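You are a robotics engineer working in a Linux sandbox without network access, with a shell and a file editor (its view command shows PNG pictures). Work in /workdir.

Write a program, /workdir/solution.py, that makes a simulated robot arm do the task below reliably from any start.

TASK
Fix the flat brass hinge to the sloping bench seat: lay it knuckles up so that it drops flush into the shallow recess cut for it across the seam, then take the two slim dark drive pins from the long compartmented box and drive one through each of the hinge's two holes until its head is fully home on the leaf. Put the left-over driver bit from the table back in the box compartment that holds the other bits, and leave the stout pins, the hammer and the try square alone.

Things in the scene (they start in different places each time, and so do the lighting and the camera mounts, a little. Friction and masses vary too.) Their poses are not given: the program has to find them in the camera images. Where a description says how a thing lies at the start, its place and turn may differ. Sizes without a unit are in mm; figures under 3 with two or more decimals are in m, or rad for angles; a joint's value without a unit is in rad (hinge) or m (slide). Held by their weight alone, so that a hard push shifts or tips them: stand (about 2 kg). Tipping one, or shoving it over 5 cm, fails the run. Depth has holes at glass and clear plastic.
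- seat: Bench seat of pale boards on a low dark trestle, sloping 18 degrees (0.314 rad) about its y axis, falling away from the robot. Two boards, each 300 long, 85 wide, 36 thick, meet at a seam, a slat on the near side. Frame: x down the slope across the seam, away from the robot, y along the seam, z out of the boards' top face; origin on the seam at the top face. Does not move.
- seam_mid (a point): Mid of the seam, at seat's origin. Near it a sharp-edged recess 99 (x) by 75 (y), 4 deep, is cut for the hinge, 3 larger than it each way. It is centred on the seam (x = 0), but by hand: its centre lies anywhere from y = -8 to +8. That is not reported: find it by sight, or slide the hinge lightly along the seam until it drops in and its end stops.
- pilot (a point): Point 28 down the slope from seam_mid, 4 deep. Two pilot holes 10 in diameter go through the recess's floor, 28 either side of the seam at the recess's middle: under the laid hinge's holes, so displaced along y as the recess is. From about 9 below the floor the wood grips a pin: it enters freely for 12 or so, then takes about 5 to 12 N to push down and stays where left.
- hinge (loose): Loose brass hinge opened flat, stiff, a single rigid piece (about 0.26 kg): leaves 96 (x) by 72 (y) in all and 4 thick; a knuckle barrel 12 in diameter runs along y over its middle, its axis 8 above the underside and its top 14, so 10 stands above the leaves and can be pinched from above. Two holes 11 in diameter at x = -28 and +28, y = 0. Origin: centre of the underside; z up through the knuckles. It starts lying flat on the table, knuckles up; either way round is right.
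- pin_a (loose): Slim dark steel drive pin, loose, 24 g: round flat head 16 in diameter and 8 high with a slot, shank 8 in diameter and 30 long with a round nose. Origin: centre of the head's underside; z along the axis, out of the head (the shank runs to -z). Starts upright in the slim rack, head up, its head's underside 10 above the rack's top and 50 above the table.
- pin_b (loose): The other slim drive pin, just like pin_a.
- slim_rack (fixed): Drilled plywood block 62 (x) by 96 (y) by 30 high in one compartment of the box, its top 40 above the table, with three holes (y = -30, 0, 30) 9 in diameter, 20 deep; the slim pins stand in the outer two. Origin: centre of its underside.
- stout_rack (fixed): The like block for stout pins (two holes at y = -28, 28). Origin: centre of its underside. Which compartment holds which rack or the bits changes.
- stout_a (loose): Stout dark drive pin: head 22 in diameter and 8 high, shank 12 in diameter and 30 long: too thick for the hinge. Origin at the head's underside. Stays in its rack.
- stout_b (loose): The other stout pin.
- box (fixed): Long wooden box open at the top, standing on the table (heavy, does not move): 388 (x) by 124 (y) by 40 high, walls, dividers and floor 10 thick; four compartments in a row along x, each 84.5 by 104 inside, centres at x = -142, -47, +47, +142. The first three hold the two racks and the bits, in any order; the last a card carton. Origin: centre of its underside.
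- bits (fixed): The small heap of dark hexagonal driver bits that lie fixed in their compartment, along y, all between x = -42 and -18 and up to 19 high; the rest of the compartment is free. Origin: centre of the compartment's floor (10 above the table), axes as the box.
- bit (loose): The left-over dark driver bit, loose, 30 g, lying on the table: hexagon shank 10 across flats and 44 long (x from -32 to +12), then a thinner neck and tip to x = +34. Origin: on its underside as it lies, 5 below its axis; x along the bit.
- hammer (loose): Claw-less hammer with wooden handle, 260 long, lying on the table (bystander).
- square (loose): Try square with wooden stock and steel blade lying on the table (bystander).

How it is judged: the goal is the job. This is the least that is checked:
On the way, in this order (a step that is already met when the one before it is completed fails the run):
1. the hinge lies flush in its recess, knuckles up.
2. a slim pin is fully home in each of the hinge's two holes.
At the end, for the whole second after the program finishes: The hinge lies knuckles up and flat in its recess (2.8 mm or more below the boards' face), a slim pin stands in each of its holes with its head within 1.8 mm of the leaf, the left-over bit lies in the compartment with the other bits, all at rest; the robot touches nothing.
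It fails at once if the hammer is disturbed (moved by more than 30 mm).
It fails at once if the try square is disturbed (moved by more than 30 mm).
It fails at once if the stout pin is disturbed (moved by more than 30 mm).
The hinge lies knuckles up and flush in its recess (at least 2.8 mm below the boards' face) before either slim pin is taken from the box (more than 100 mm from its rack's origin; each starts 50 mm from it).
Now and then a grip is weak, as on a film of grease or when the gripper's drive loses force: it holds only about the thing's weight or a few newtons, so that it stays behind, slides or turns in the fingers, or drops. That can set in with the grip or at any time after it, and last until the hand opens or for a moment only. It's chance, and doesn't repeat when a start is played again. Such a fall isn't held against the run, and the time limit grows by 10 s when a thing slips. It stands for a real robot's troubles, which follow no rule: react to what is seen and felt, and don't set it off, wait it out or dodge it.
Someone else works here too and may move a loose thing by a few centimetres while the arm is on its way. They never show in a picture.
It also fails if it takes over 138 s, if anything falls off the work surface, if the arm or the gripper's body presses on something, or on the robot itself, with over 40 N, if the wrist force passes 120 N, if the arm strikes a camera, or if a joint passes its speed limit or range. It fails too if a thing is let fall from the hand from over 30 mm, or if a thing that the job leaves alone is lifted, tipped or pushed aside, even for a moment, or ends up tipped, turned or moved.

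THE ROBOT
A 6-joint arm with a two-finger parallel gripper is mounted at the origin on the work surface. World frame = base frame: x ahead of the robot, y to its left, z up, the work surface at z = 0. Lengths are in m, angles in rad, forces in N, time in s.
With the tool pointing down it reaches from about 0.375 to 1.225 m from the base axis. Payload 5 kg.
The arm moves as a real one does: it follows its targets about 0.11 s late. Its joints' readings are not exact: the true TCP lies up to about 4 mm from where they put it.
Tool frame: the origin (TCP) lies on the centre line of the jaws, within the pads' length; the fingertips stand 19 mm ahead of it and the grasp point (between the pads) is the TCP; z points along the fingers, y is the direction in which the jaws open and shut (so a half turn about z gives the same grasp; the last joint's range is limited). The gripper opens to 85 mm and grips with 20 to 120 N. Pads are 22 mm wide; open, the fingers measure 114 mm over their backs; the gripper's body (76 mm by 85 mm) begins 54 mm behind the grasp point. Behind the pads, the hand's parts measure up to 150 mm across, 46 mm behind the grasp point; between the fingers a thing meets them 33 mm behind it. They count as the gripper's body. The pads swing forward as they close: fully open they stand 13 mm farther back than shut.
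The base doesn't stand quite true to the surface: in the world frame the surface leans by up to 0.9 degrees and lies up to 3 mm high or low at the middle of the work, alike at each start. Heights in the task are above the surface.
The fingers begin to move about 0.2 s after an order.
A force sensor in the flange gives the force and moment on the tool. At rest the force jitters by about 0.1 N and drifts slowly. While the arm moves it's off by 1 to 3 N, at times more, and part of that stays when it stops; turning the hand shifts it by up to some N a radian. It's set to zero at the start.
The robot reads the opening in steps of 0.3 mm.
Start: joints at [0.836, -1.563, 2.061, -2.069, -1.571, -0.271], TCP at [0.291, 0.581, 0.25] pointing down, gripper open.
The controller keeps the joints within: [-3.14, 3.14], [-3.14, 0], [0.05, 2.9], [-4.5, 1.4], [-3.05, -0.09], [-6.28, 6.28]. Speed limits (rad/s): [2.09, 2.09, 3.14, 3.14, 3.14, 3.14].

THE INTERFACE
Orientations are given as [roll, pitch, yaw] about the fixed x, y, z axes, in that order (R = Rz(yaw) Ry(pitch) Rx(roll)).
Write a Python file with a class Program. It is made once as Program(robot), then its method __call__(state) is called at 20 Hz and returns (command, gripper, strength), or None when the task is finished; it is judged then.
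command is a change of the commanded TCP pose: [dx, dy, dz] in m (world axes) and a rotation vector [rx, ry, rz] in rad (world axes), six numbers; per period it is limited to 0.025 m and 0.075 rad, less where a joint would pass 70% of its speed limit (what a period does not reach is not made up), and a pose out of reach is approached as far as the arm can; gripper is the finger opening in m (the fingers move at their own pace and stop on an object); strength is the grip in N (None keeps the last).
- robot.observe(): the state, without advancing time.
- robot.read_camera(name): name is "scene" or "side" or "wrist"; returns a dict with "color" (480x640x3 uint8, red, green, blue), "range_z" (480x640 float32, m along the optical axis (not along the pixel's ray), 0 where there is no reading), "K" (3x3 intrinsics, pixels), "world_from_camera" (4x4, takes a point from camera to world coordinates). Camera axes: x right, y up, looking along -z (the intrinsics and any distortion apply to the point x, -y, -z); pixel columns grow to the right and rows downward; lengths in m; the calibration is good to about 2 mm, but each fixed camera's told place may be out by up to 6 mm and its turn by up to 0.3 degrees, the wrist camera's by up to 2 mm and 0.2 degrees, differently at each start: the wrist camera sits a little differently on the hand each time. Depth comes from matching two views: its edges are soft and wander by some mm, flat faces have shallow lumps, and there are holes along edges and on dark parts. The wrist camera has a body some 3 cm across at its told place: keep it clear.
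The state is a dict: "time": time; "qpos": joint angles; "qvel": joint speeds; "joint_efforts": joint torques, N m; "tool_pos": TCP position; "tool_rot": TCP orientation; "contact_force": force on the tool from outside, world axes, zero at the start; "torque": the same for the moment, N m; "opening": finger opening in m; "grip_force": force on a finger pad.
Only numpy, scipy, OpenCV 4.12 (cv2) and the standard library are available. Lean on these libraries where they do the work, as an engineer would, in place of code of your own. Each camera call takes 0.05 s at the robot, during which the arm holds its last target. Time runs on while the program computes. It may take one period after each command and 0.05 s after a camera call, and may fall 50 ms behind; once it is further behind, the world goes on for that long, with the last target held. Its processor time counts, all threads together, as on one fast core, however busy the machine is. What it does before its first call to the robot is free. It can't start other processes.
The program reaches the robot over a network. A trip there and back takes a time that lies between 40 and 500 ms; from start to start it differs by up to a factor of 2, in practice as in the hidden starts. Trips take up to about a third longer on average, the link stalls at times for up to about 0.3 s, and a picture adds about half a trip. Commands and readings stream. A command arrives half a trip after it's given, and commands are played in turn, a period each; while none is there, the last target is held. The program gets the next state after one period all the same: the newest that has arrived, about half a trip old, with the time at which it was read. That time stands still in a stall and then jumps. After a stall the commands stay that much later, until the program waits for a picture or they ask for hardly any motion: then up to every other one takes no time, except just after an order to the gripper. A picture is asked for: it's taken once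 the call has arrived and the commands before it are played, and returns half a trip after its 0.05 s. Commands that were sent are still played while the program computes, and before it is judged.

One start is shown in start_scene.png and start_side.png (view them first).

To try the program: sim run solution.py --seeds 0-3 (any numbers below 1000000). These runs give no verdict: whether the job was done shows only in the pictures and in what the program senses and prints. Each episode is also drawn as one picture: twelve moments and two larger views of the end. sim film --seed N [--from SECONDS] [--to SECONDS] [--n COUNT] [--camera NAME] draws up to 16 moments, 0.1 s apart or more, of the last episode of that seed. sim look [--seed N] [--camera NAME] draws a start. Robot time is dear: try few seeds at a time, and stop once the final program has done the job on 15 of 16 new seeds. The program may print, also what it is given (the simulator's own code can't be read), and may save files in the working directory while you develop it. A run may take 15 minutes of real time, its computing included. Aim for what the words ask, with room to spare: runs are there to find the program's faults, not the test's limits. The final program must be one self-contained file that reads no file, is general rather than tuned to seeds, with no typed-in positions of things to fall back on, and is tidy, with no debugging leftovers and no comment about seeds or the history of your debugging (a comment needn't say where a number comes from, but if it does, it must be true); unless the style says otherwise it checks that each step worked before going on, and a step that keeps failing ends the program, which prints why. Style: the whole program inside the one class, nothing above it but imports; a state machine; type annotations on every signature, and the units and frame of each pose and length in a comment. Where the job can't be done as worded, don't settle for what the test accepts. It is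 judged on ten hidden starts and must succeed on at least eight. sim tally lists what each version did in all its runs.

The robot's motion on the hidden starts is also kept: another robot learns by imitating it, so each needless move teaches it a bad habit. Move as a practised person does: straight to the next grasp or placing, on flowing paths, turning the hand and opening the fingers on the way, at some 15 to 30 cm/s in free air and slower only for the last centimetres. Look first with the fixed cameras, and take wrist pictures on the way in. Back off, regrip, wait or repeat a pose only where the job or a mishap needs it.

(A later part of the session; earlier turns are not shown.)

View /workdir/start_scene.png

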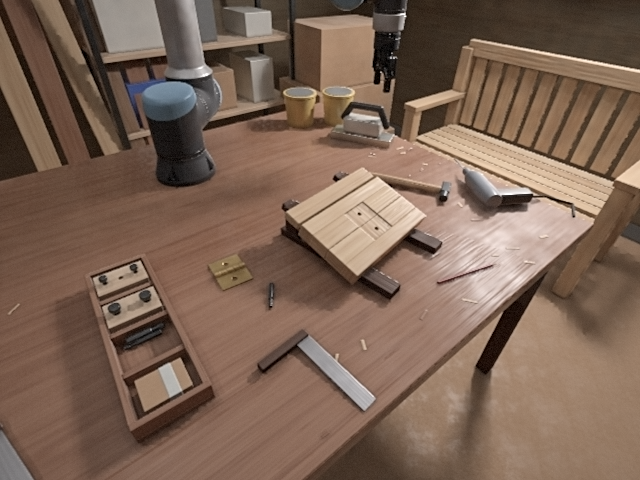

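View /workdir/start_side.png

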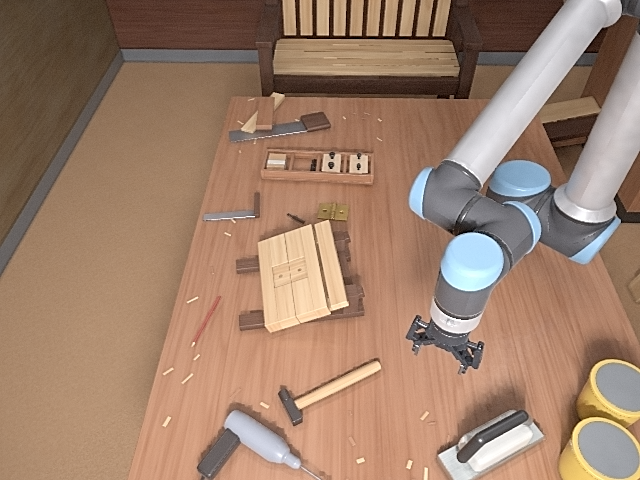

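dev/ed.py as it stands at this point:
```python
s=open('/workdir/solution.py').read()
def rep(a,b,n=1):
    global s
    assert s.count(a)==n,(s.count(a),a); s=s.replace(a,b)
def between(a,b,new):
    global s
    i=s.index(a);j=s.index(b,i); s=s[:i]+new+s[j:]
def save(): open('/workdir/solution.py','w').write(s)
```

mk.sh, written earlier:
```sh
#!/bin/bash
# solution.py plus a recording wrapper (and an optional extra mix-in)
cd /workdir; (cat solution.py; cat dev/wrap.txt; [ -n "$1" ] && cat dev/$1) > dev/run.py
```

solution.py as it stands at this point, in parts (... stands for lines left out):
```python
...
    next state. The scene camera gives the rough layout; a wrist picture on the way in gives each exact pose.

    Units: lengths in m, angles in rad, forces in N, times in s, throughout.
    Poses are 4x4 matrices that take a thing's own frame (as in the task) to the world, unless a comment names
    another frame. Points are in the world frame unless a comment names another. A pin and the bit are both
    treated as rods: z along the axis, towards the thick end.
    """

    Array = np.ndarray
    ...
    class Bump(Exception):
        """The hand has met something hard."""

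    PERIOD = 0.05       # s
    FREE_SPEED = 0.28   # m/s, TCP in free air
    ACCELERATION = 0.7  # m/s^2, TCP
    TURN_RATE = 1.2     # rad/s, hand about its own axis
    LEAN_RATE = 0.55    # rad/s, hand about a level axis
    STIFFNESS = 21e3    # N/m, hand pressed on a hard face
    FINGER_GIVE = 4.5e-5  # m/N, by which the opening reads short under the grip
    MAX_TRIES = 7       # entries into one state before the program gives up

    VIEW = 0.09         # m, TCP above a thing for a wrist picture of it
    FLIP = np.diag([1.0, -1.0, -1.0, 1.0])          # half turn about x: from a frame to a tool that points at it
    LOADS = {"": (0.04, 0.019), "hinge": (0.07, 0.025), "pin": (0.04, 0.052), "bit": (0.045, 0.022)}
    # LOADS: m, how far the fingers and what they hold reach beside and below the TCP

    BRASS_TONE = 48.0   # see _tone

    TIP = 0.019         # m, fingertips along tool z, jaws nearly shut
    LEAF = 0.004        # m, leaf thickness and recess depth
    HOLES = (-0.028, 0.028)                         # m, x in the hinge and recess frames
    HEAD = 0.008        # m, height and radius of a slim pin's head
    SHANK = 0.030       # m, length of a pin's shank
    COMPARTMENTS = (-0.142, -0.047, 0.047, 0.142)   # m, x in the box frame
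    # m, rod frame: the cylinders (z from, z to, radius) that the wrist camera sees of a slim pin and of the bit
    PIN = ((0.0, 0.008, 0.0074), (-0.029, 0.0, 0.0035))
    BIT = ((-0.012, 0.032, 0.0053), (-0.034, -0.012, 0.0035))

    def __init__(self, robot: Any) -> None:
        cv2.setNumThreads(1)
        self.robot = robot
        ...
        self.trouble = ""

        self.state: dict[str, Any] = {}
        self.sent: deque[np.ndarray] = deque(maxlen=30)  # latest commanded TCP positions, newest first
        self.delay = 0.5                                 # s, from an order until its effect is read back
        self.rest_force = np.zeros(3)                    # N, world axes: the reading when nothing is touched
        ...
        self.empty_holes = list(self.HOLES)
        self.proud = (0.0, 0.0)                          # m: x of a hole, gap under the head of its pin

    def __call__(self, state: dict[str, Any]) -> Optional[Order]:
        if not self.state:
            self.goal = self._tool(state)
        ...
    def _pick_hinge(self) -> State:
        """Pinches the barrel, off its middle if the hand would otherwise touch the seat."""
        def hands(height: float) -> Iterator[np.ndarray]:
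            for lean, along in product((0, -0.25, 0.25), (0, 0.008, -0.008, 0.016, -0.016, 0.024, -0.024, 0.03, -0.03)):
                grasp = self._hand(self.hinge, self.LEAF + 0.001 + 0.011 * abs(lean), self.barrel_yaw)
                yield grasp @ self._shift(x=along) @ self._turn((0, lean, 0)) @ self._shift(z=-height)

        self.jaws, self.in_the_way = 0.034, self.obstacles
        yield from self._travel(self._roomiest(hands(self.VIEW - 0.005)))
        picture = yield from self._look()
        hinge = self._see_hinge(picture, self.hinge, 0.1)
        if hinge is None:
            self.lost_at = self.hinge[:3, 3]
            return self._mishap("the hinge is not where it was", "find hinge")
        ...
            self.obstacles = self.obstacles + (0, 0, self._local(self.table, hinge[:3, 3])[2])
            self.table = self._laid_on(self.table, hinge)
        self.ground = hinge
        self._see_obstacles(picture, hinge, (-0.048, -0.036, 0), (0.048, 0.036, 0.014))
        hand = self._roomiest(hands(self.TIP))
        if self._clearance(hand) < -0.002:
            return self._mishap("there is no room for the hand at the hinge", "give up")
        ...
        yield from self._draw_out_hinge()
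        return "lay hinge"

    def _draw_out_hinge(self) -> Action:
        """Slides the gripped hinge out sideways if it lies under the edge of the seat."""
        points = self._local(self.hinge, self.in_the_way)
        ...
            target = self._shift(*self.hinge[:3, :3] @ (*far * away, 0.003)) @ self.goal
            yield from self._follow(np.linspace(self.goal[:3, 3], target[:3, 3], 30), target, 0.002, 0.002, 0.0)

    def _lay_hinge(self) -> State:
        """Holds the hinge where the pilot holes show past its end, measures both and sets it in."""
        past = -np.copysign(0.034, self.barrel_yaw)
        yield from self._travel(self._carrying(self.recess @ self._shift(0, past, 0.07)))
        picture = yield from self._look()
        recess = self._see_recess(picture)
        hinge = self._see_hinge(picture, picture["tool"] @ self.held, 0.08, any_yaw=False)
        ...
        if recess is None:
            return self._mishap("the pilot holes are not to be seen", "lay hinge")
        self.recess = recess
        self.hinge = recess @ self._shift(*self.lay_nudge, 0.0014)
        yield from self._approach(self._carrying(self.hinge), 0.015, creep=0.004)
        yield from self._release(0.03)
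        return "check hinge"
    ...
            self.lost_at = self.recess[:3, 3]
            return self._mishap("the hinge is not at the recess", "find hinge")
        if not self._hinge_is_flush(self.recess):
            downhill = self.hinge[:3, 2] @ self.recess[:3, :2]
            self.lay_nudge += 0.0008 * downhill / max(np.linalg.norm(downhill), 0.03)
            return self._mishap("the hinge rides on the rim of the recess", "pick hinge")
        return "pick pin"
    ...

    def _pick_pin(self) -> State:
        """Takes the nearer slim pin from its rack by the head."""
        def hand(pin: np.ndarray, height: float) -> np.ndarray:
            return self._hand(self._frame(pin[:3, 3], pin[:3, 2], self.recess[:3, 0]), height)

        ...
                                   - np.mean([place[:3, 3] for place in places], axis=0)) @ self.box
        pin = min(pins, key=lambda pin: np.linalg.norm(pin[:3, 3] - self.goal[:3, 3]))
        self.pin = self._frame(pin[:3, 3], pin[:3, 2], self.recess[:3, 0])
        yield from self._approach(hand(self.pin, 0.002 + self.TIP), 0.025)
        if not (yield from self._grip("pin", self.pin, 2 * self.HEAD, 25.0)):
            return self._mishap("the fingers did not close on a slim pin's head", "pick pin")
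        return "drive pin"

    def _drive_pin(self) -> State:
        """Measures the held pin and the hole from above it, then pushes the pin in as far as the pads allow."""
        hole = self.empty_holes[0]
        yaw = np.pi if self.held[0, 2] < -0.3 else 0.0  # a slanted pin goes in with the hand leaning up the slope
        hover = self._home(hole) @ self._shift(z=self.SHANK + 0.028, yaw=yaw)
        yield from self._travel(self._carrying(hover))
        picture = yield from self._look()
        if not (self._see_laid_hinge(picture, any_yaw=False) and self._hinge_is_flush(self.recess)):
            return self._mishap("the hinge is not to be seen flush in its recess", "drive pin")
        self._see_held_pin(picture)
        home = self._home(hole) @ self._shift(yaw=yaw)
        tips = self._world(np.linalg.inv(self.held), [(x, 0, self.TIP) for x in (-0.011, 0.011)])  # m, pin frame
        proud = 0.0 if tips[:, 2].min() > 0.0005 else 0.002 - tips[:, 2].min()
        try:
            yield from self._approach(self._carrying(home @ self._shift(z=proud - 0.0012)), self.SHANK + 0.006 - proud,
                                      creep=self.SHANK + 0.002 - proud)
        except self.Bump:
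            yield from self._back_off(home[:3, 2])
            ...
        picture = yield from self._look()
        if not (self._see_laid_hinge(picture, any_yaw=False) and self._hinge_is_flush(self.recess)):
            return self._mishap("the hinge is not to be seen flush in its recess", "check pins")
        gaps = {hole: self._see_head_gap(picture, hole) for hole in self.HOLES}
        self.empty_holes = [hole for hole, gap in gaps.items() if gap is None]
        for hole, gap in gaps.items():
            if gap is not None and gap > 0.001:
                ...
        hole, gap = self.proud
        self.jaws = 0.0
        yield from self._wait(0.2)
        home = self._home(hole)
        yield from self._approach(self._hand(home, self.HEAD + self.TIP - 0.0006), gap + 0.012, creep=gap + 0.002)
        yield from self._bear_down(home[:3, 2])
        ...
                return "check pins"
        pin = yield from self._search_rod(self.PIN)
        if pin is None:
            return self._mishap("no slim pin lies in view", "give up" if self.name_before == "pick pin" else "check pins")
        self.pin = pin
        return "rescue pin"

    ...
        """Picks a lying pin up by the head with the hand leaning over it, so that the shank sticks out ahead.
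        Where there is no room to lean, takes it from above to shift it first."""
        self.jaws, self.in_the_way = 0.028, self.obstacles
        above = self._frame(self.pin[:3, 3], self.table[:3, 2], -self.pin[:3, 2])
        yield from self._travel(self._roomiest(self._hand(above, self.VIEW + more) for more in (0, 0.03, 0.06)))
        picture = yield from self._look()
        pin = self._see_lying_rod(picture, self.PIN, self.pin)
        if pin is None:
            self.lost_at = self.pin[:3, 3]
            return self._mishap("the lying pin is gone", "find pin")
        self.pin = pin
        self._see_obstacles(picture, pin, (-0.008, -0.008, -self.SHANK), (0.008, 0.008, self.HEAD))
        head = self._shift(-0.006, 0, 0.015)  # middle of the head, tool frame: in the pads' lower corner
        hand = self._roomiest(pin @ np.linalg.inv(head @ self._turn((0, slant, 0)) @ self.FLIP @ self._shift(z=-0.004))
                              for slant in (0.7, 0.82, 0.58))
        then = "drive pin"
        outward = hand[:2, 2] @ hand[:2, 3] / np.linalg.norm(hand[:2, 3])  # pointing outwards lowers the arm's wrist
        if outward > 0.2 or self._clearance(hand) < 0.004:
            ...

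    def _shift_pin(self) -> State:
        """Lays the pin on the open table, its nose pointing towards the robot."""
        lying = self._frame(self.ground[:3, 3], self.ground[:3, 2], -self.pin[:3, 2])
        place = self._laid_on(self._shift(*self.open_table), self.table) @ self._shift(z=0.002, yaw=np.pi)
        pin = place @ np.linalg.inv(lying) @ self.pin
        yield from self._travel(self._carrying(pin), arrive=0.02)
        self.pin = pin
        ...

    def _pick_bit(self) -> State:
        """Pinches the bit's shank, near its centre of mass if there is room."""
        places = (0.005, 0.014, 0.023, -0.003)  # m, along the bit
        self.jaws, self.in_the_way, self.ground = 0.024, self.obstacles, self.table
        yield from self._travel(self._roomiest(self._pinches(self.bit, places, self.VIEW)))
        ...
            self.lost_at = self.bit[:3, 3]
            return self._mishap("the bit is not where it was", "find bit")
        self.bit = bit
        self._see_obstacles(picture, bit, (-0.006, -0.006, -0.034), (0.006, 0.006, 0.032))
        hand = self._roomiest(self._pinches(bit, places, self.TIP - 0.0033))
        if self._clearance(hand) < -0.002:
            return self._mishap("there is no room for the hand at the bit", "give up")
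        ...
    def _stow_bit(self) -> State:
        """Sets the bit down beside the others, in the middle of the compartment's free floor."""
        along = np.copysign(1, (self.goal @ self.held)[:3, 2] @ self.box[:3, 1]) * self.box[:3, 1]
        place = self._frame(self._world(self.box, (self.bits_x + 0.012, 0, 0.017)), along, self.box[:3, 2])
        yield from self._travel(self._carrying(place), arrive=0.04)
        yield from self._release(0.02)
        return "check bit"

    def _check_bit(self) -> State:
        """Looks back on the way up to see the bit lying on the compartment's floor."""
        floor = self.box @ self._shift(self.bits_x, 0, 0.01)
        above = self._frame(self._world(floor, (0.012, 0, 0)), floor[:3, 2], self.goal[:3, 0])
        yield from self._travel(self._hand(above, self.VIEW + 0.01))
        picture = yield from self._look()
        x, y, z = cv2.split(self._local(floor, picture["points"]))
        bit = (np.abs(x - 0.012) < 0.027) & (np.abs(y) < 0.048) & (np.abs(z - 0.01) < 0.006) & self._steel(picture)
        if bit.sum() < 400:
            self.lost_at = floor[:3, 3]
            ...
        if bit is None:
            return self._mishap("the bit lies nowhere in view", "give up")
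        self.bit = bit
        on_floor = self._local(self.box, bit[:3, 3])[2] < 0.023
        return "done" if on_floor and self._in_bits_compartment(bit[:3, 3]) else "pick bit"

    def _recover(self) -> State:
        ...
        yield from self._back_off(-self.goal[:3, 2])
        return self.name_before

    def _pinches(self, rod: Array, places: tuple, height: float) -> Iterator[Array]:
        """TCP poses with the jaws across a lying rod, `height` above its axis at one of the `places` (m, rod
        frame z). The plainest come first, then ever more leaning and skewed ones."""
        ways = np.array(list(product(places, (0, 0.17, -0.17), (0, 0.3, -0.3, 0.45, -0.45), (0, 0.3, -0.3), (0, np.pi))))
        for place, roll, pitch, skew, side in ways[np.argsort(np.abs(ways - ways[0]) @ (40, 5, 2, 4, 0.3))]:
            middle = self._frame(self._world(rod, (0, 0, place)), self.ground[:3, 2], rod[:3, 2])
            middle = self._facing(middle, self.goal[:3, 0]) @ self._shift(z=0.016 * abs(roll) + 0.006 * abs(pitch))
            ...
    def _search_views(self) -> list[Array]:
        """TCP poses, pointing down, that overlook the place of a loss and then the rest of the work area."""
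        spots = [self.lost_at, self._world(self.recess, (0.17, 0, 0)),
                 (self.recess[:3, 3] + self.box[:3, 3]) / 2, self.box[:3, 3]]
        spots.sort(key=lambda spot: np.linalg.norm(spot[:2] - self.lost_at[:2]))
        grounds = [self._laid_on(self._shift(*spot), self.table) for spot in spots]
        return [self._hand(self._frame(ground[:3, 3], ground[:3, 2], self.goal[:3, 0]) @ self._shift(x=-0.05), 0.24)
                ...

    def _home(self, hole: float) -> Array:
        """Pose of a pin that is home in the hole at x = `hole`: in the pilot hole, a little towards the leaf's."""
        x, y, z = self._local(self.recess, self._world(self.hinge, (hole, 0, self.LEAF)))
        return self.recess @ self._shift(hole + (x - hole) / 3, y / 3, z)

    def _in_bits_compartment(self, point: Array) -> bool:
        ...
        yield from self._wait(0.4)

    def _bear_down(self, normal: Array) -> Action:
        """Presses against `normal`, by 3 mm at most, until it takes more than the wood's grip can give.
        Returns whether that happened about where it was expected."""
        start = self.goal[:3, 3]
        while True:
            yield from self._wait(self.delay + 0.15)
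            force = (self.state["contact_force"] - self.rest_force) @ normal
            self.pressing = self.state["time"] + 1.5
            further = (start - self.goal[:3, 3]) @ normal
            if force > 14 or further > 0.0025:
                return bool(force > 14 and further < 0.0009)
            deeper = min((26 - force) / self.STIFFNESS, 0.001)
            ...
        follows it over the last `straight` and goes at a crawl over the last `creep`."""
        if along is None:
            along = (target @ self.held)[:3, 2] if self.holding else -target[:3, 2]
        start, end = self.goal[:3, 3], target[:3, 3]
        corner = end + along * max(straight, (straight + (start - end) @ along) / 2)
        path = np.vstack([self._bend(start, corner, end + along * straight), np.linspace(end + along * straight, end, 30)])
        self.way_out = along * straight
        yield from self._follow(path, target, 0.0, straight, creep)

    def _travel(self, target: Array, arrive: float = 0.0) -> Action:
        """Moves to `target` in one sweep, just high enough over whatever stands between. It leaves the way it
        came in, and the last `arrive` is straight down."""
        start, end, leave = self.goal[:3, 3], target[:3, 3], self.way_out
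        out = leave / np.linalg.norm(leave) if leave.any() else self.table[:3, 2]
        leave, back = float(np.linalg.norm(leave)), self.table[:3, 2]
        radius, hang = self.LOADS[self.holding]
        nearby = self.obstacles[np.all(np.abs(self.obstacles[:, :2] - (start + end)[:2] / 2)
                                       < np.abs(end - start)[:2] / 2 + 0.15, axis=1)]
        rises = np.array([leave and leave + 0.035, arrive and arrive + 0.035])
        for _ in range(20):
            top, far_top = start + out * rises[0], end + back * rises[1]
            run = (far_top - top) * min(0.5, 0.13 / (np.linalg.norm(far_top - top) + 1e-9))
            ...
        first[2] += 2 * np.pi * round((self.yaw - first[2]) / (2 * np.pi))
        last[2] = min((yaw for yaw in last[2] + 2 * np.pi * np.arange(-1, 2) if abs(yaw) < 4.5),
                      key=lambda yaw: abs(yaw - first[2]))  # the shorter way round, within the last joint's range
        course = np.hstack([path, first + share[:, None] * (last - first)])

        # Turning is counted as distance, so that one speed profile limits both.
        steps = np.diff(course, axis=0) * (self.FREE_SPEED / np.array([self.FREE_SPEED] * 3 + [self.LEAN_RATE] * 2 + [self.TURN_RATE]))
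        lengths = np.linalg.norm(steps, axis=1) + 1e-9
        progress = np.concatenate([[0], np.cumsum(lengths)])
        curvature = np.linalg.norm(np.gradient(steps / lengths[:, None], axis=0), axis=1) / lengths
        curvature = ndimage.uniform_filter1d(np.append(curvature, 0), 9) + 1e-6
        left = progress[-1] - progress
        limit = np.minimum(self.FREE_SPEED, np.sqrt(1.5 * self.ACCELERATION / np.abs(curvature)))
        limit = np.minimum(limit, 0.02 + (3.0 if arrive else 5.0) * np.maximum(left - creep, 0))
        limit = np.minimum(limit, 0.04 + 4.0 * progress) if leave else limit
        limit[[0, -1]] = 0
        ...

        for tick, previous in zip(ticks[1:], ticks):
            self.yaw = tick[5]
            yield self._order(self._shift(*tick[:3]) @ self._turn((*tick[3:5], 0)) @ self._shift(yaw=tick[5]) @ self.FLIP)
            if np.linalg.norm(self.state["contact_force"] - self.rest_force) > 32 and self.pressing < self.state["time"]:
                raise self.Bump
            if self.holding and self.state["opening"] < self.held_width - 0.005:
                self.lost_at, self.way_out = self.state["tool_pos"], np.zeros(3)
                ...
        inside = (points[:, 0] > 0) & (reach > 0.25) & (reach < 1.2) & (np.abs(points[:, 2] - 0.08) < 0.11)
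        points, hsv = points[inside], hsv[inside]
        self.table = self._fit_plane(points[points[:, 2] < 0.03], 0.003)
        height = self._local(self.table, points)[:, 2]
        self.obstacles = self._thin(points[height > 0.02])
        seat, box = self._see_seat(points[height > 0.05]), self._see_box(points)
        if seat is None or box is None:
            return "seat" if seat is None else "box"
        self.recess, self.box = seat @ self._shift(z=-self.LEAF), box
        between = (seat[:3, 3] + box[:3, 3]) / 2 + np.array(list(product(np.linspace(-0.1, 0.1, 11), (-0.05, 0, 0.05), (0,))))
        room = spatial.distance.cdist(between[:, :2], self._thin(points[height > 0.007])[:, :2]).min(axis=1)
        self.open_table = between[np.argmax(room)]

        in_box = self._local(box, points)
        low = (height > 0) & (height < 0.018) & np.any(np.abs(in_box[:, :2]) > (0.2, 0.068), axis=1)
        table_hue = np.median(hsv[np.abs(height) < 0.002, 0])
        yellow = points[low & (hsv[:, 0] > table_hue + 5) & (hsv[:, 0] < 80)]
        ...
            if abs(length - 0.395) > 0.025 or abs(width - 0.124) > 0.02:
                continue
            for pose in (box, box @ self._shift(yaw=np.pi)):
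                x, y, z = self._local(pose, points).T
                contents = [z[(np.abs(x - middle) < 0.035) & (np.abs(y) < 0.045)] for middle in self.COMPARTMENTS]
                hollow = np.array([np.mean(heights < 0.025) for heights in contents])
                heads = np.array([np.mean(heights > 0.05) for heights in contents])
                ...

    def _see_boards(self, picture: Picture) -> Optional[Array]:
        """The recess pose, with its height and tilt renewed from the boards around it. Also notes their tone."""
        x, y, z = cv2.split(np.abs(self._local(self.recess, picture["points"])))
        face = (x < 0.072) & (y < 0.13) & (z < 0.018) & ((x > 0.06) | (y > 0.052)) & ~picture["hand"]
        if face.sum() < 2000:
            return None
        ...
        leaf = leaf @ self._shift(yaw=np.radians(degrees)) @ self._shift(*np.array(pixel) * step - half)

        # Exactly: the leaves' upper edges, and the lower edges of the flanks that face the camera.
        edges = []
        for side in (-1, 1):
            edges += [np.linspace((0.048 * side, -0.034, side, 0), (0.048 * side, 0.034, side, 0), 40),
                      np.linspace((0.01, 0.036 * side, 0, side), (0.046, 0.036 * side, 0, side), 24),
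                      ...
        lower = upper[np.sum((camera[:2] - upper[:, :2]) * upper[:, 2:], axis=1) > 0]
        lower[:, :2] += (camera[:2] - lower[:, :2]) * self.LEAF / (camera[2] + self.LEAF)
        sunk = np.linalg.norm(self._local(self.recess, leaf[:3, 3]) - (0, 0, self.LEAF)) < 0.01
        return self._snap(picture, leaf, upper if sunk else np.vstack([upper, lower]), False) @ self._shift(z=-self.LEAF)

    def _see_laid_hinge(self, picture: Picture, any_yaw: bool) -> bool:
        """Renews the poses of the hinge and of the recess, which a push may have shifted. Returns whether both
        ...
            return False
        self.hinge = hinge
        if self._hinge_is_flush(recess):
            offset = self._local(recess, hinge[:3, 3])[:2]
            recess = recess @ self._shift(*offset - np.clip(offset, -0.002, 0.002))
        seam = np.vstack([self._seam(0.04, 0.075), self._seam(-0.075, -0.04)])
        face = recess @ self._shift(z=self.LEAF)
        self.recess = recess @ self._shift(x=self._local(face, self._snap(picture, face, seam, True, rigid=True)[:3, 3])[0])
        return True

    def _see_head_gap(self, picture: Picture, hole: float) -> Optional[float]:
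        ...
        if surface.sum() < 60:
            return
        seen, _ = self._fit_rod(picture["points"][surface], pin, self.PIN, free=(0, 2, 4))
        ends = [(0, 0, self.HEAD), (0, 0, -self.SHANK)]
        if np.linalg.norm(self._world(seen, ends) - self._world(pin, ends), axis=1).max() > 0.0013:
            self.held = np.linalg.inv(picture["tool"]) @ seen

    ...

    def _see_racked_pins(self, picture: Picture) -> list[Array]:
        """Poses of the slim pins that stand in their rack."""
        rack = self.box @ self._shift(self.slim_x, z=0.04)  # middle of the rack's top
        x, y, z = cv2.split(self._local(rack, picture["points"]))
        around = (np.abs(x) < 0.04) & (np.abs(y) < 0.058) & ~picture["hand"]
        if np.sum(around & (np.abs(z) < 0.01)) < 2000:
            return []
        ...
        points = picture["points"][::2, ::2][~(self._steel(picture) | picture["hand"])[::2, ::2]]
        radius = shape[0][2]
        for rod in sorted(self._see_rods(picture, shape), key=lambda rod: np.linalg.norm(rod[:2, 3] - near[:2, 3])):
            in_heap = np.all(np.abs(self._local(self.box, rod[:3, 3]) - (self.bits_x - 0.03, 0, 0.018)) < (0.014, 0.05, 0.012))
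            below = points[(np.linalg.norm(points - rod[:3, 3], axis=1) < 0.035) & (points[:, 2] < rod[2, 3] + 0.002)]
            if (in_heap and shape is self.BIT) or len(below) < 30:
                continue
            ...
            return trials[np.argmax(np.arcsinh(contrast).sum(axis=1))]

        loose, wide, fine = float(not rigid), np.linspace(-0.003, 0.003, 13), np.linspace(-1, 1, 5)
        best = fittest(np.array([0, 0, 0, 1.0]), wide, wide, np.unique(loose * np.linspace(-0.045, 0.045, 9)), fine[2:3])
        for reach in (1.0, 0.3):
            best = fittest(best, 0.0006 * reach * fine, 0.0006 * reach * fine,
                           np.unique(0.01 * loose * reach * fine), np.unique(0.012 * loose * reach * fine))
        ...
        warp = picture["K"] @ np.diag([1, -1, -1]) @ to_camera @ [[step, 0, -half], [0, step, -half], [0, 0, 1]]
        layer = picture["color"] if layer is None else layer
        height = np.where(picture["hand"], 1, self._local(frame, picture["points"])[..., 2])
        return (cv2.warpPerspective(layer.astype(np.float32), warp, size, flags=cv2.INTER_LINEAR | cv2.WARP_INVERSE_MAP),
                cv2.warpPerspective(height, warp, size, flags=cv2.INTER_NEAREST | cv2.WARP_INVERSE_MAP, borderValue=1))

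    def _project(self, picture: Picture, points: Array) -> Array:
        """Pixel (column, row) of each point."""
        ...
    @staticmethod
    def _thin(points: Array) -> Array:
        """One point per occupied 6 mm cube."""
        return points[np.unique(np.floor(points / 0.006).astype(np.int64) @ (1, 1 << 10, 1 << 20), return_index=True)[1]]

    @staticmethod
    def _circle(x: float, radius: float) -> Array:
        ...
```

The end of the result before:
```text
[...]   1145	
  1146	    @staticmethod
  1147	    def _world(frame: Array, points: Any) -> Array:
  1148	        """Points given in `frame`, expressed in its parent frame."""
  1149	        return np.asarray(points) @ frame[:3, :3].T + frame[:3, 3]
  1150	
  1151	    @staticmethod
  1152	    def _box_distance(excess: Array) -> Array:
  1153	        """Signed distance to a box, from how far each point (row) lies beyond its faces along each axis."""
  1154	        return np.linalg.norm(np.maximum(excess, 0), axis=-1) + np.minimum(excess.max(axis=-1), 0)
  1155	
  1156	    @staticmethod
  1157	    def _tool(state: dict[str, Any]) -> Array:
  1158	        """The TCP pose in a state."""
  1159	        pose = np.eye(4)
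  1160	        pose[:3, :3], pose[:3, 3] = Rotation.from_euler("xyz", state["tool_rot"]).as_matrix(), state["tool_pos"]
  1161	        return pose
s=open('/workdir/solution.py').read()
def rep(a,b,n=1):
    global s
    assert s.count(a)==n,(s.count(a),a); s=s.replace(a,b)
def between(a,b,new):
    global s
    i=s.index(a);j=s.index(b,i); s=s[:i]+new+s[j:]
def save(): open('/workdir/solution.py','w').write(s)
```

```bash
cd /workdir && cp solution.py dev/before_tidy.py && cat > dev/tidy.py <<'EOF'
from ed import *
between('    PERIOD = 0.05 ', '    def __init__', '''    PERIOD = 0.05         # s
    FREE_SPEED = 0.28     # m/s, TCP in free air
    ACCELERATION = 0.7    # m/s^2, TCP
    TURN_RATE = 1.2       # rad/s, hand about its own axis
    LEAN_RATE = 0.55      # rad/s, hand about a level axis
    STIFFNESS = 21e3      # N/m, hand pressed on a hard face
    FINGER_GIVE = 4.5e-5  # m/N, by which the opening reads short under the grip
    MAX_TRIES = 7         # entries into one state before the program gives up
    BRASS_TONE = 48.0     # see _tone

    VIEW = 0.09           # m, TCP above a thing for a wrist picture of it
    TIP = 0.019           # m, fingertips along tool z, jaws nearly shut
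    FLIP = np.diag([1.0, -1.0, -1.0, 1.0])  # half turn about x: from a frame to a tool that points at it
    # m, tool frame: how far the fingers and what they hold reach beside and below the TCP
    LOADS = {"": (0.04, 0.019), "hinge": (0.07, 0.025), "pin": (0.04, 0.052), "bit": (0.045, 0.022)}

    LEAF = 0.004          # m, leaf thickness and recess depth
    HEAD = 0.008          # m, height and radius of a slim pin's head
    SHANK = 0.030         # m, length of a pin's shank
    HOLES = (-0.028, 0.028)                        # m, x in the hinge and recess frames
    COMPARTMENTS = (-0.142, -0.047, 0.047, 0.142)  # m, x in the box frame
    # m, rod frame: the cylinders (z from, z to, radius) that the wrist camera sees of a slim pin and of the bit
    PIN = ((0.0, 0.008, 0.0074), (-0.029, 0.0, 0.0035))
    BIT = ((-0.012, 0.032, 0.0053), (-0.034, -0.012, 0.0035))

''')
between('        self.sent: deque', '    def __call__', '''        self.sent: deque[np.ndarray] = deque(maxlen=30)  # m, world: latest commanded TCP positions, newest first
        self.delay = 0.5                                 # s, from an order until its effect is read back
        self.rest_force = np.zeros(3)                    # N, world axes: the reading when nothing is touched
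        self.pressing = 0.0                              # s, until when readings may show an intended push
        self.goal = np.eye(4)                            # m, world: commanded TCP pose
        self.yaw = 0.0                                   # rad, world: commanded yaw of the hand, not wrapped
        self.way_out = np.zeros(3)                       # m, world axes: straight stretch that frees the hand
        self.jaws, self.strength = 0.085, 40.0           # ordered opening (m) and grip (N)
        self.camera_in_tool = np.eye(4)                  # m, tool frame: told pose of the wrist camera
        self.mount_error = np.zeros(3)                   # m, tool frame: true minus told camera position
        self.wood_tone = 37.0                            # see _tone: of the wood around the hinge

        self.table = self.recess = self.box = np.eye(4)  # m, world; the recess's origin is the middle of its floor
        self.hinge = self.pin = self.bit = np.eye(4)     # m, world
        self.ground = np.eye(4)                          # m, world: on the face under the thing to grip, z off it
        self.slim_x = self.bits_x = 0.0                  # m, box frame: middles of two compartments
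        self.obstacles = np.zeros((0, 3))                # m, world: points on all that stands above the table
        self.in_the_way = np.zeros((0, 3))               # m, world: the same less the thing to grip and its ground
        self.open_table = np.zeros(3)                    # m, world: a point on the table with room all round
        self.held = np.eye(4)                            # m, tool frame: pose of the gripped thing
        self.holding, self.held_width = "", 0.0          # name of the gripped thing, opening on it (m)
        self.gripped_in = ""                             # state in which the last grip was made
        self.gripped_at = self.lost_at = np.zeros(3)     # m, world: where the last grip was made, and a thing lost
        self.barrel_yaw = 0.0                            # rad, hinge frame: puts the camera away from the seat
        self.lay_nudge = np.zeros(2)                     # m, recess frame: correction after a failed laying
        self.empty_holes = list(self.HOLES)              # m, x in the recess frame
        self.proud = (0.0, 0.0)                          # m, recess frame: x of a hole, gap under its pin's head

''')
rep('''    Poses are 4x4 matrices that take a thing's own frame (as in the task) to the world, unless a comment names
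    another frame. Points are in the world frame unless a comment names another. A pin and the bit are both
    treated as rods: z along the axis, towards the thick end.
''','''    Poses are 4x4 matrices that take a thing's own frame (as in the task) to the world, and points are in the
    world frame, unless a comment names another. In `pose @ _shift(...)` the shift is in the frame of `pose`.
    A pin and the bit are both treated as rods: z along the axis, towards the thick end.
''')
# states
rep('''            for lean, along in product((0, -0.25, 0.25), (0, 0.008, -0.008, 0.016, -0.016, 0.024, -0.024, 0.03, -0.03)):
''','''            """TCP poses (world) `height` (m) short of a grip, the plainest first."""
            places = (0, 0.008, -0.008, 0.016, -0.016, 0.024, -0.024, 0.03, -0.03)  # m, along the barrel
            for lean, along in product((0, -0.25, 0.25), places):  # lean: rad, in the barrel's upright plane
''')
rep('''        hinge = self._see_hinge(picture, self.hinge, 0.1)
''','''        hinge = self._see_hinge(picture, self.hinge, 0.1)  # m, world
''')
rep('''(0.048, 0.036, 0.014))
''','''(0.048, 0.036, 0.014))  # m, hinge frame
''')
i=open('/workdir/solution.py').read()
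between('    def _draw_out_hinge', '    def _lay_hinge', '')
rep('''    def _pinches(self''','''    # ------------------------------------------------------------------ helpers of the states

    def _draw_out_hinge(self) -> Action:
        """Slides the gripped hinge out sideways if it lies under the edge of the seat."""
        points = self._local(self.hinge, self.in_the_way)
        points = points[points[:, 2] > 0.018, :2]  # m, hinge frame: x, y of what stands higher than the barrel
        above = np.all(np.abs(points) < (0.05, 0.038), axis=1)
        if above.sum() > 3:
            away = -points[above].mean(axis=0) / np.linalg.norm(points[above].mean(axis=0))
            far = next((far for far in np.arange(0.01, 0.1, 0.01)
                        if not np.all(np.abs(points - far * away) < (0.058, 0.046), axis=1).any()), 0.1)  # m
            target = self._shift(*self.hinge[:3, :3] @ (*far * away, 0.003)) @ self.goal  # m, world
            yield from self._follow(np.linspace(self.goal[:3, 3], target[:3, 3], 30), target, 0.002, 0.002, 0.0)

    def _pinches(self''')
rep('''        past = -np.copysign(0.034, self.barrel_yaw)
''','''        past = -np.copysign(0.034, self.barrel_yaw)  # m, y in the recess frame
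''')
rep('''        self.hinge = recess @ self._shift(*self.lay_nudge, 0.0014)
''','''        self.hinge = recess @ self._shift(*self.lay_nudge, 0.0014)  # m, recess frame: inside the rim, off the floor
''')
rep('''            downhill = self.hinge[:3, 2] @ self.recess[:3, :2]
''','''            downhill = self.hinge[:3, 2] @ self.recess[:3, :2]  # recess frame: towards the hinge's low side
''')
between('''        def hand(pin: np.ndarray''','''        picture = yield from self._look()
        pins =''','''        places = [self.box @ self._shift(self.slim_x, y, 0.05) for y in (-0.03, 0.03)]  # m, box frame: racked pins
        places.sort(key=lambda place: np.linalg.norm(place[:3, 3] - self.recess[:3, 3]))
        place = places[0] if len(self.empty_holes) == 2 else places[1]
        self.jaws = 0.034
        yield from self._travel(self._hand(self._frame(place[:3, 3], place[:3, 2], self.recess[:3, 0]), 0.078))
''')
rep('''        yield from self._approach(hand(self.pin, 0.002 + self.TIP), 0.025)
''','''        yield from self._approach(self._hand(self.pin, 0.002 + self.TIP), 0.025)  # m: tips 2 mm up the head
''')
rep('''        hole = self.empty_holes[0]
        yaw =''','''        hole = self.empty_holes[0]  # m, x in the recess frame
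        yaw =''')
rep('''        hover = self._home(hole) @ self._shift(z=self.SHANK + 0.028, yaw=yaw)
''','''        hover = self._home(hole) @ self._shift(z=self.SHANK + 0.028, yaw=yaw)  # m, world: pose of the pin
''')
rep('''        home = self._home(hole) @ self._shift(yaw=yaw)
''','''        home = self._home(hole) @ self._shift(yaw=yaw)  # m, world: pose of the pin
''')
rep('''0.002 - tips[:, 2].min()
''','''0.002 - tips[:, 2].min()  # m, left if the tips stick out
''')
rep('''            yield from self._approach(self._carrying(home @ self._shift(z=proud - 0.0012)), self.SHANK + 0.006 - proud,
                                      creep=self.SHANK + 0.002 - proud)''','''            yield from self._approach(self._carrying(home @ self._shift(z=proud - 0.0012)),
                                      self.SHANK + 0.006 - proud, creep=self.SHANK + 0.002 - proud)''')
rep('''for hole in self.HOLES}
''','''for hole in self.HOLES}  # m, above the leaf
''')
rep('''        home = self._home(hole)
        yield''','''        home = self._home(hole)  # m, world
        yield''')
rep('''            return self._mishap("no slim pin lies in view", "give up" if self.name_before == "pick pin" else "check pins")
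''','''            then = "give up" if self.name_before == "pick pin" else "check pins"
            return self._mishap("no slim pin lies in view", then)
''')
rep('''self.table[:3, 2], -self.pin[:3, 2])
        yield from self._travel(self._roomiest''','''self.table[:3, 2], -self.pin[:3, 2])  # m, world: x towards the nose
        yield from self._travel(self._roomiest''')
rep('''(0.008, 0.008, self.HEAD))
''','''(0.008, 0.008, self.HEAD))  # m, pin frame
''')
rep('''  # middle of the head, tool frame: in the pads' lower corner''','''  # m, tool frame: middle of the head, in the pads' lower corner''')
rep('''for slant in (0.7, 0.82, 0.58))
''','''for slant in (0.7, 0.82, 0.58))  # rad, between the fingers and the shank
''')
rep('''-self.pin[:3, 2])
        place = self._laid_on(self._shift(*self.open_table), self.table) @ self._shift(z=0.002, yaw=np.pi)
        pin = place @ np.linalg.inv(lying) @ self.pin
''','''-self.pin[:3, 2])  # m, world: under the pin
        place = self._laid_on(self._shift(*self.open_table), self.table) @ self._shift(z=0.002, yaw=np.pi)
        pin = place @ np.linalg.inv(lying) @ self.pin  # m, world: lies on `place` as it lay on `lying`
''')
rep('''  # m, along the bit''','''  # m, z in the bit's rod frame''')
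rep('''(0.006, 0.006, 0.032))
''','''(0.006, 0.006, 0.032))  # m, rod frame
''')
rep('''        place = self._frame(self._world(self.box, (self.bits_x + 0.012, 0, 0.017)), along, self.box[:3, 2])
''','''        middle = self._world(self.box, (self.bits_x + 0.012, 0, 0.017))  # m, box frame: 2 mm above where it rests
        place = self._frame(middle, along, self.box[:3, 2])
''')
rep('''        floor = self.box @ self._shift(self.bits_x, 0, 0.01)
''','''        floor = self.box @ self._shift(self.bits_x, 0, 0.01)  # m, box frame: middle of the compartment's floor
''')
rep('''        x, y, z = cv2.split(self._local(floor, picture["points"]))
''','''        x, y, z = cv2.split(self._local(floor, picture["points"]))  # m, frame `floor`
''')
rep('''bit[:3, 3])[2] < 0.023
''','''bit[:3, 3])[2] < 0.023  # m, box frame
''')
rep('''        ways = np.array(list(product(places, (0, 0.17, -0.17), (0, 0.3, -0.3, 0.45, -0.45), (0, 0.3, -0.3), (0, np.pi))))
''','''        rolls, pitches, skews = (0, 0.17, -0.17), (0, 0.3, -0.3, 0.45, -0.45), (0, 0.3, -0.3)  # rad
        ways = np.array(list(product(places, rolls, pitches, skews, (0, np.pi))))
''')
rep('''self.box[:3, 3]) / 2, self.box[:3, 3]]
''','''self.box[:3, 3]) / 2, self.box[:3, 3]]  # m, world
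''')
rep('''(hole, 0, self.LEAF)))
''','''(hole, 0, self.LEAF)))  # m, recess frame
''')
# motion
rep('''"""Presses against `normal`, by 3 mm at most, until it takes more than the wood's grip can give.
        Returns whether that happened about where it was expected."""''','''"""Presses against `normal` (world axes), by 3.5 mm at most, until it takes more than the wood's grip can
        give. Returns whether that happened about where it was expected."""''')
rep('''self.rest_force) @ normal
''','''self.rest_force) @ normal  # N
''')
rep('''self.goal[:3, 3]) @ normal
''','''self.goal[:3, 3]) @ normal  # m
''')
rep('''        start, end = self.goal[:3, 3], target[:3, 3]
        corner = end + along * max(straight, (straight + (start - end) @ along) / 2)
        path = np.vstack([self._bend(start, corner, end + along * straight), np.linspace(end + along * straight, end, 30)])
''','''        start, end = self.goal[:3, 3], target[:3, 3]  # m, world
        corner, gate = end + along * max(straight, (straight + (start - end) @ along) / 2), end + along * straight
        path = np.vstack([self._bend(start, corner, gate), np.linspace(gate, end, 30)])
''')
rep('''target[:3, 3], self.way_out
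''','''target[:3, 3], self.way_out  # m, world
''')
rep('''arrive and arrive + 0.035])
''','''arrive and arrive + 0.035])  # m, above start and end
''')
rep('''        course = np.hstack([path, first + share[:, None] * (last - first)])
''','''        course = np.hstack([path, first + share[:, None] * (last - first)])  # world: position (m), attitude (rad)
''')
rep('''        steps = np.diff(course, axis=0) * (self.FREE_SPEED / np.array([self.FREE_SPEED] * 3 + [self.LEAN_RATE] * 2 + [self.TURN_RATE]))
''','''        rates = np.array([self.FREE_SPEED] * 3 + [self.LEAN_RATE] * 2 + [self.TURN_RATE])
        steps = np.diff(course, axis=0) * self.FREE_SPEED / rates
''')
rep('''np.abs(curvature)))
''','''np.abs(curvature)))  # m/s
''')
rep('''            yield self._order(self._shift(*tick[:3]) @ self._turn((*tick[3:5], 0)) @ self._shift(yaw=tick[5]) @ self.FLIP)
            if np.linalg.norm(self.state["contact_force"] - self.rest_force) > 32 and self.pressing < self.state["time"]:
''','''            yield self._order(self._hand(self._shift(*tick[:3]) @ self._turn((*tick[3:5], 0)), 0.0, self.yaw))
            force = np.linalg.norm(self.state["contact_force"] - self.rest_force)  # N
            if force > 32 and self.pressing < self.state["time"]:
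''')
rep('''        between = (seat[:3, 3] + box[:3, 3]) / 2 + np.array(list(product(np.linspace(-0.1, 0.1, 11), (-0.05, 0, 0.05), (0,))))
''','''        offsets = np.array(list(product(np.linspace(-0.1, 0.1, 11), (-0.05, 0, 0.05), (0,))))  # m, world axes
        between = (seat[:3, 3] + box[:3, 3]) / 2 + offsets
''')
rep('''        height = self._local(self.table, points)[:, 2]
        self.obs''','''        height = self._local(self.table, points)[:, 2]  # m, above the table
        self.obs''')
rep('''        in_box = self._local(box, points)
''','''        in_box = self._local(box, points)  # m, box frame
''')
rep('''                x, y, z = self._local(pose, points).T
''','''                x, y, z = self._local(pose, points).T  # m, box frame
''')
rep('''        x, y, z = cv2.split(np.abs(self._local(self.recess, picture["points"])))
''','''        x, y, z = cv2.split(np.abs(self._local(self.recess, picture["points"])))  # m, recess frame
''')
rep('''        edges = []
''','''        edges = []  # m, frame `leaf`
''')
rep('''        return self._snap(picture, leaf, upper if sunk else np.vstack([upper, lower]), False) @ self._shift(z=-self.LEAF)
''','''        outline = upper if sunk else np.vstack([upper, lower])
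        return self._snap(picture, leaf, outline, False) @ self._shift(z=-self.LEAF)
''')
rep('''            offset = self._local(recess, hinge[:3, 3])[:2]
''','''            offset = self._local(recess, hinge[:3, 3])[:2]  # m, recess frame
''')
rep('''        self.recess = recess @ self._shift(x=self._local(face, self._snap(picture, face, seam, True, rigid=True)[:3, 3])[0])
''','''        on_seam = self._snap(picture, face, seam, True, rigid=True)
        self.recess = recess @ self._shift(x=self._local(face, on_seam[:3, 3])[0])
''')
rep('''z=0.04)  # middle of the rack's top''','''z=0.04)  # m, box frame: middle of the rack's top''')
rep('''        x, y, z = cv2.split(self._local(rack, picture["points"]))
''','''        x, y, z = cv2.split(self._local(rack, picture["points"]))  # m, frame `rack`
''')
rep('''(0, 0, -self.SHANK)]
''','''(0, 0, -self.SHANK)]  # m, pin frame
''')
rep('''            in_heap = np.all(np.abs(self._local(self.box, rod[:3, 3]) - (self.bits_x - 0.03, 0, 0.018)) < (0.014, 0.05, 0.012))
''','''            off_heap = self._local(self.box, rod[:3, 3]) - (self.bits_x - 0.03, 0, 0.018)  # m, box frame
            in_heap = np.all(np.abs(off_heap) < (0.014, 0.05, 0.012))
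''')
rep('''        best = fittest(np.array([0, 0, 0, 1.0]), wide, wide, np.unique(loose * np.linspace(-0.045, 0.045, 9)), fine[2:3])
''','''        turns = np.unique(loose * np.linspace(-0.045, 0.045, 9))  # rad
        best = fittest(np.array([0, 0, 0, 1.0]), wide, wide, turns, np.zeros(1))
''')
rep('''        return (cv2.warpPerspective(layer.astype(np.float32), warp, size, flags=cv2.INTER_LINEAR | cv2.WARP_INVERSE_MAP),
                cv2.warpPerspective(height, warp, size, flags=cv2.INTER_NEAREST | cv2.WARP_INVERSE_MAP, borderValue=1))
''','''        smooth, sharp = cv2.INTER_LINEAR | cv2.WARP_INVERSE_MAP, cv2.INTER_NEAREST | cv2.WARP_INVERSE_MAP
        return (cv2.warpPerspective(layer.astype(np.float32), warp, size, flags=smooth),
                cv2.warpPerspective(height, warp, size, flags=sharp, borderValue=1))
''')
rep('''        return points[np.unique(np.floor(points / 0.006).astype(np.int64) @ (1, 1 << 10, 1 << 20), return_index=True)[1]]
''','''        cubes = np.floor(points / 0.006).astype(np.int64) @ (1, 1 << 10, 1 << 20)
        return points[np.unique(cubes, return_index=True)[1]]
''')
save()
EOF
cd dev && python tidy.py && cd .. && awk 'length>120{print FILENAME":"FNR": "length}' solution.py; python -c "import solution"; python -m pyflakes solution.py 2>&1 | head; cat dev/mk.sh; ls dev data; cat dev/wrap*.py 2>/dev/null | head -80
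```

```text
#!/bin/bash
# solution.py plus a recording wrapper (and an optional extra mix-in)
cd /workdir; (cat solution.py; cat dev/wrap.txt; [ -n "$1" ] && cat dev/$1) > dev/run.py
data:
cap0_856.pkl
cap1_1066.pkl
cap2_1065.pkl
cap3_1062.pkl
cap4_1067.pkl
cap5_1584.pkl
cap6_1590.pkl
cap7_1587.pkl
look_2235.pkl
look_2238.pkl
look_2239.pkl
look_2240.pkl
old
run_18136_1654.pkl
run_18136_1656.pkl
run_18136_1657.pkl
run_18136_1661.pkl

dev:
all.py
base.py
before_tidy.py
cap.py
common.py
core.py
ed.py
inj.sh
inj.txt
inj_21.py
inj_22.py
inj_23.py
inj_24.py
inj_25.py
inj_26.py
look.py
mk.sh
motion.txt
off.py
rp.py
run.py
states.txt
t1.py
t2.py
t3.py
t4.py
t5.py
t6.py
t7.py
t8.py
tidy.py
tr.py
v1.py
v2.py
v3.py
v4.py
wrap.txt
```

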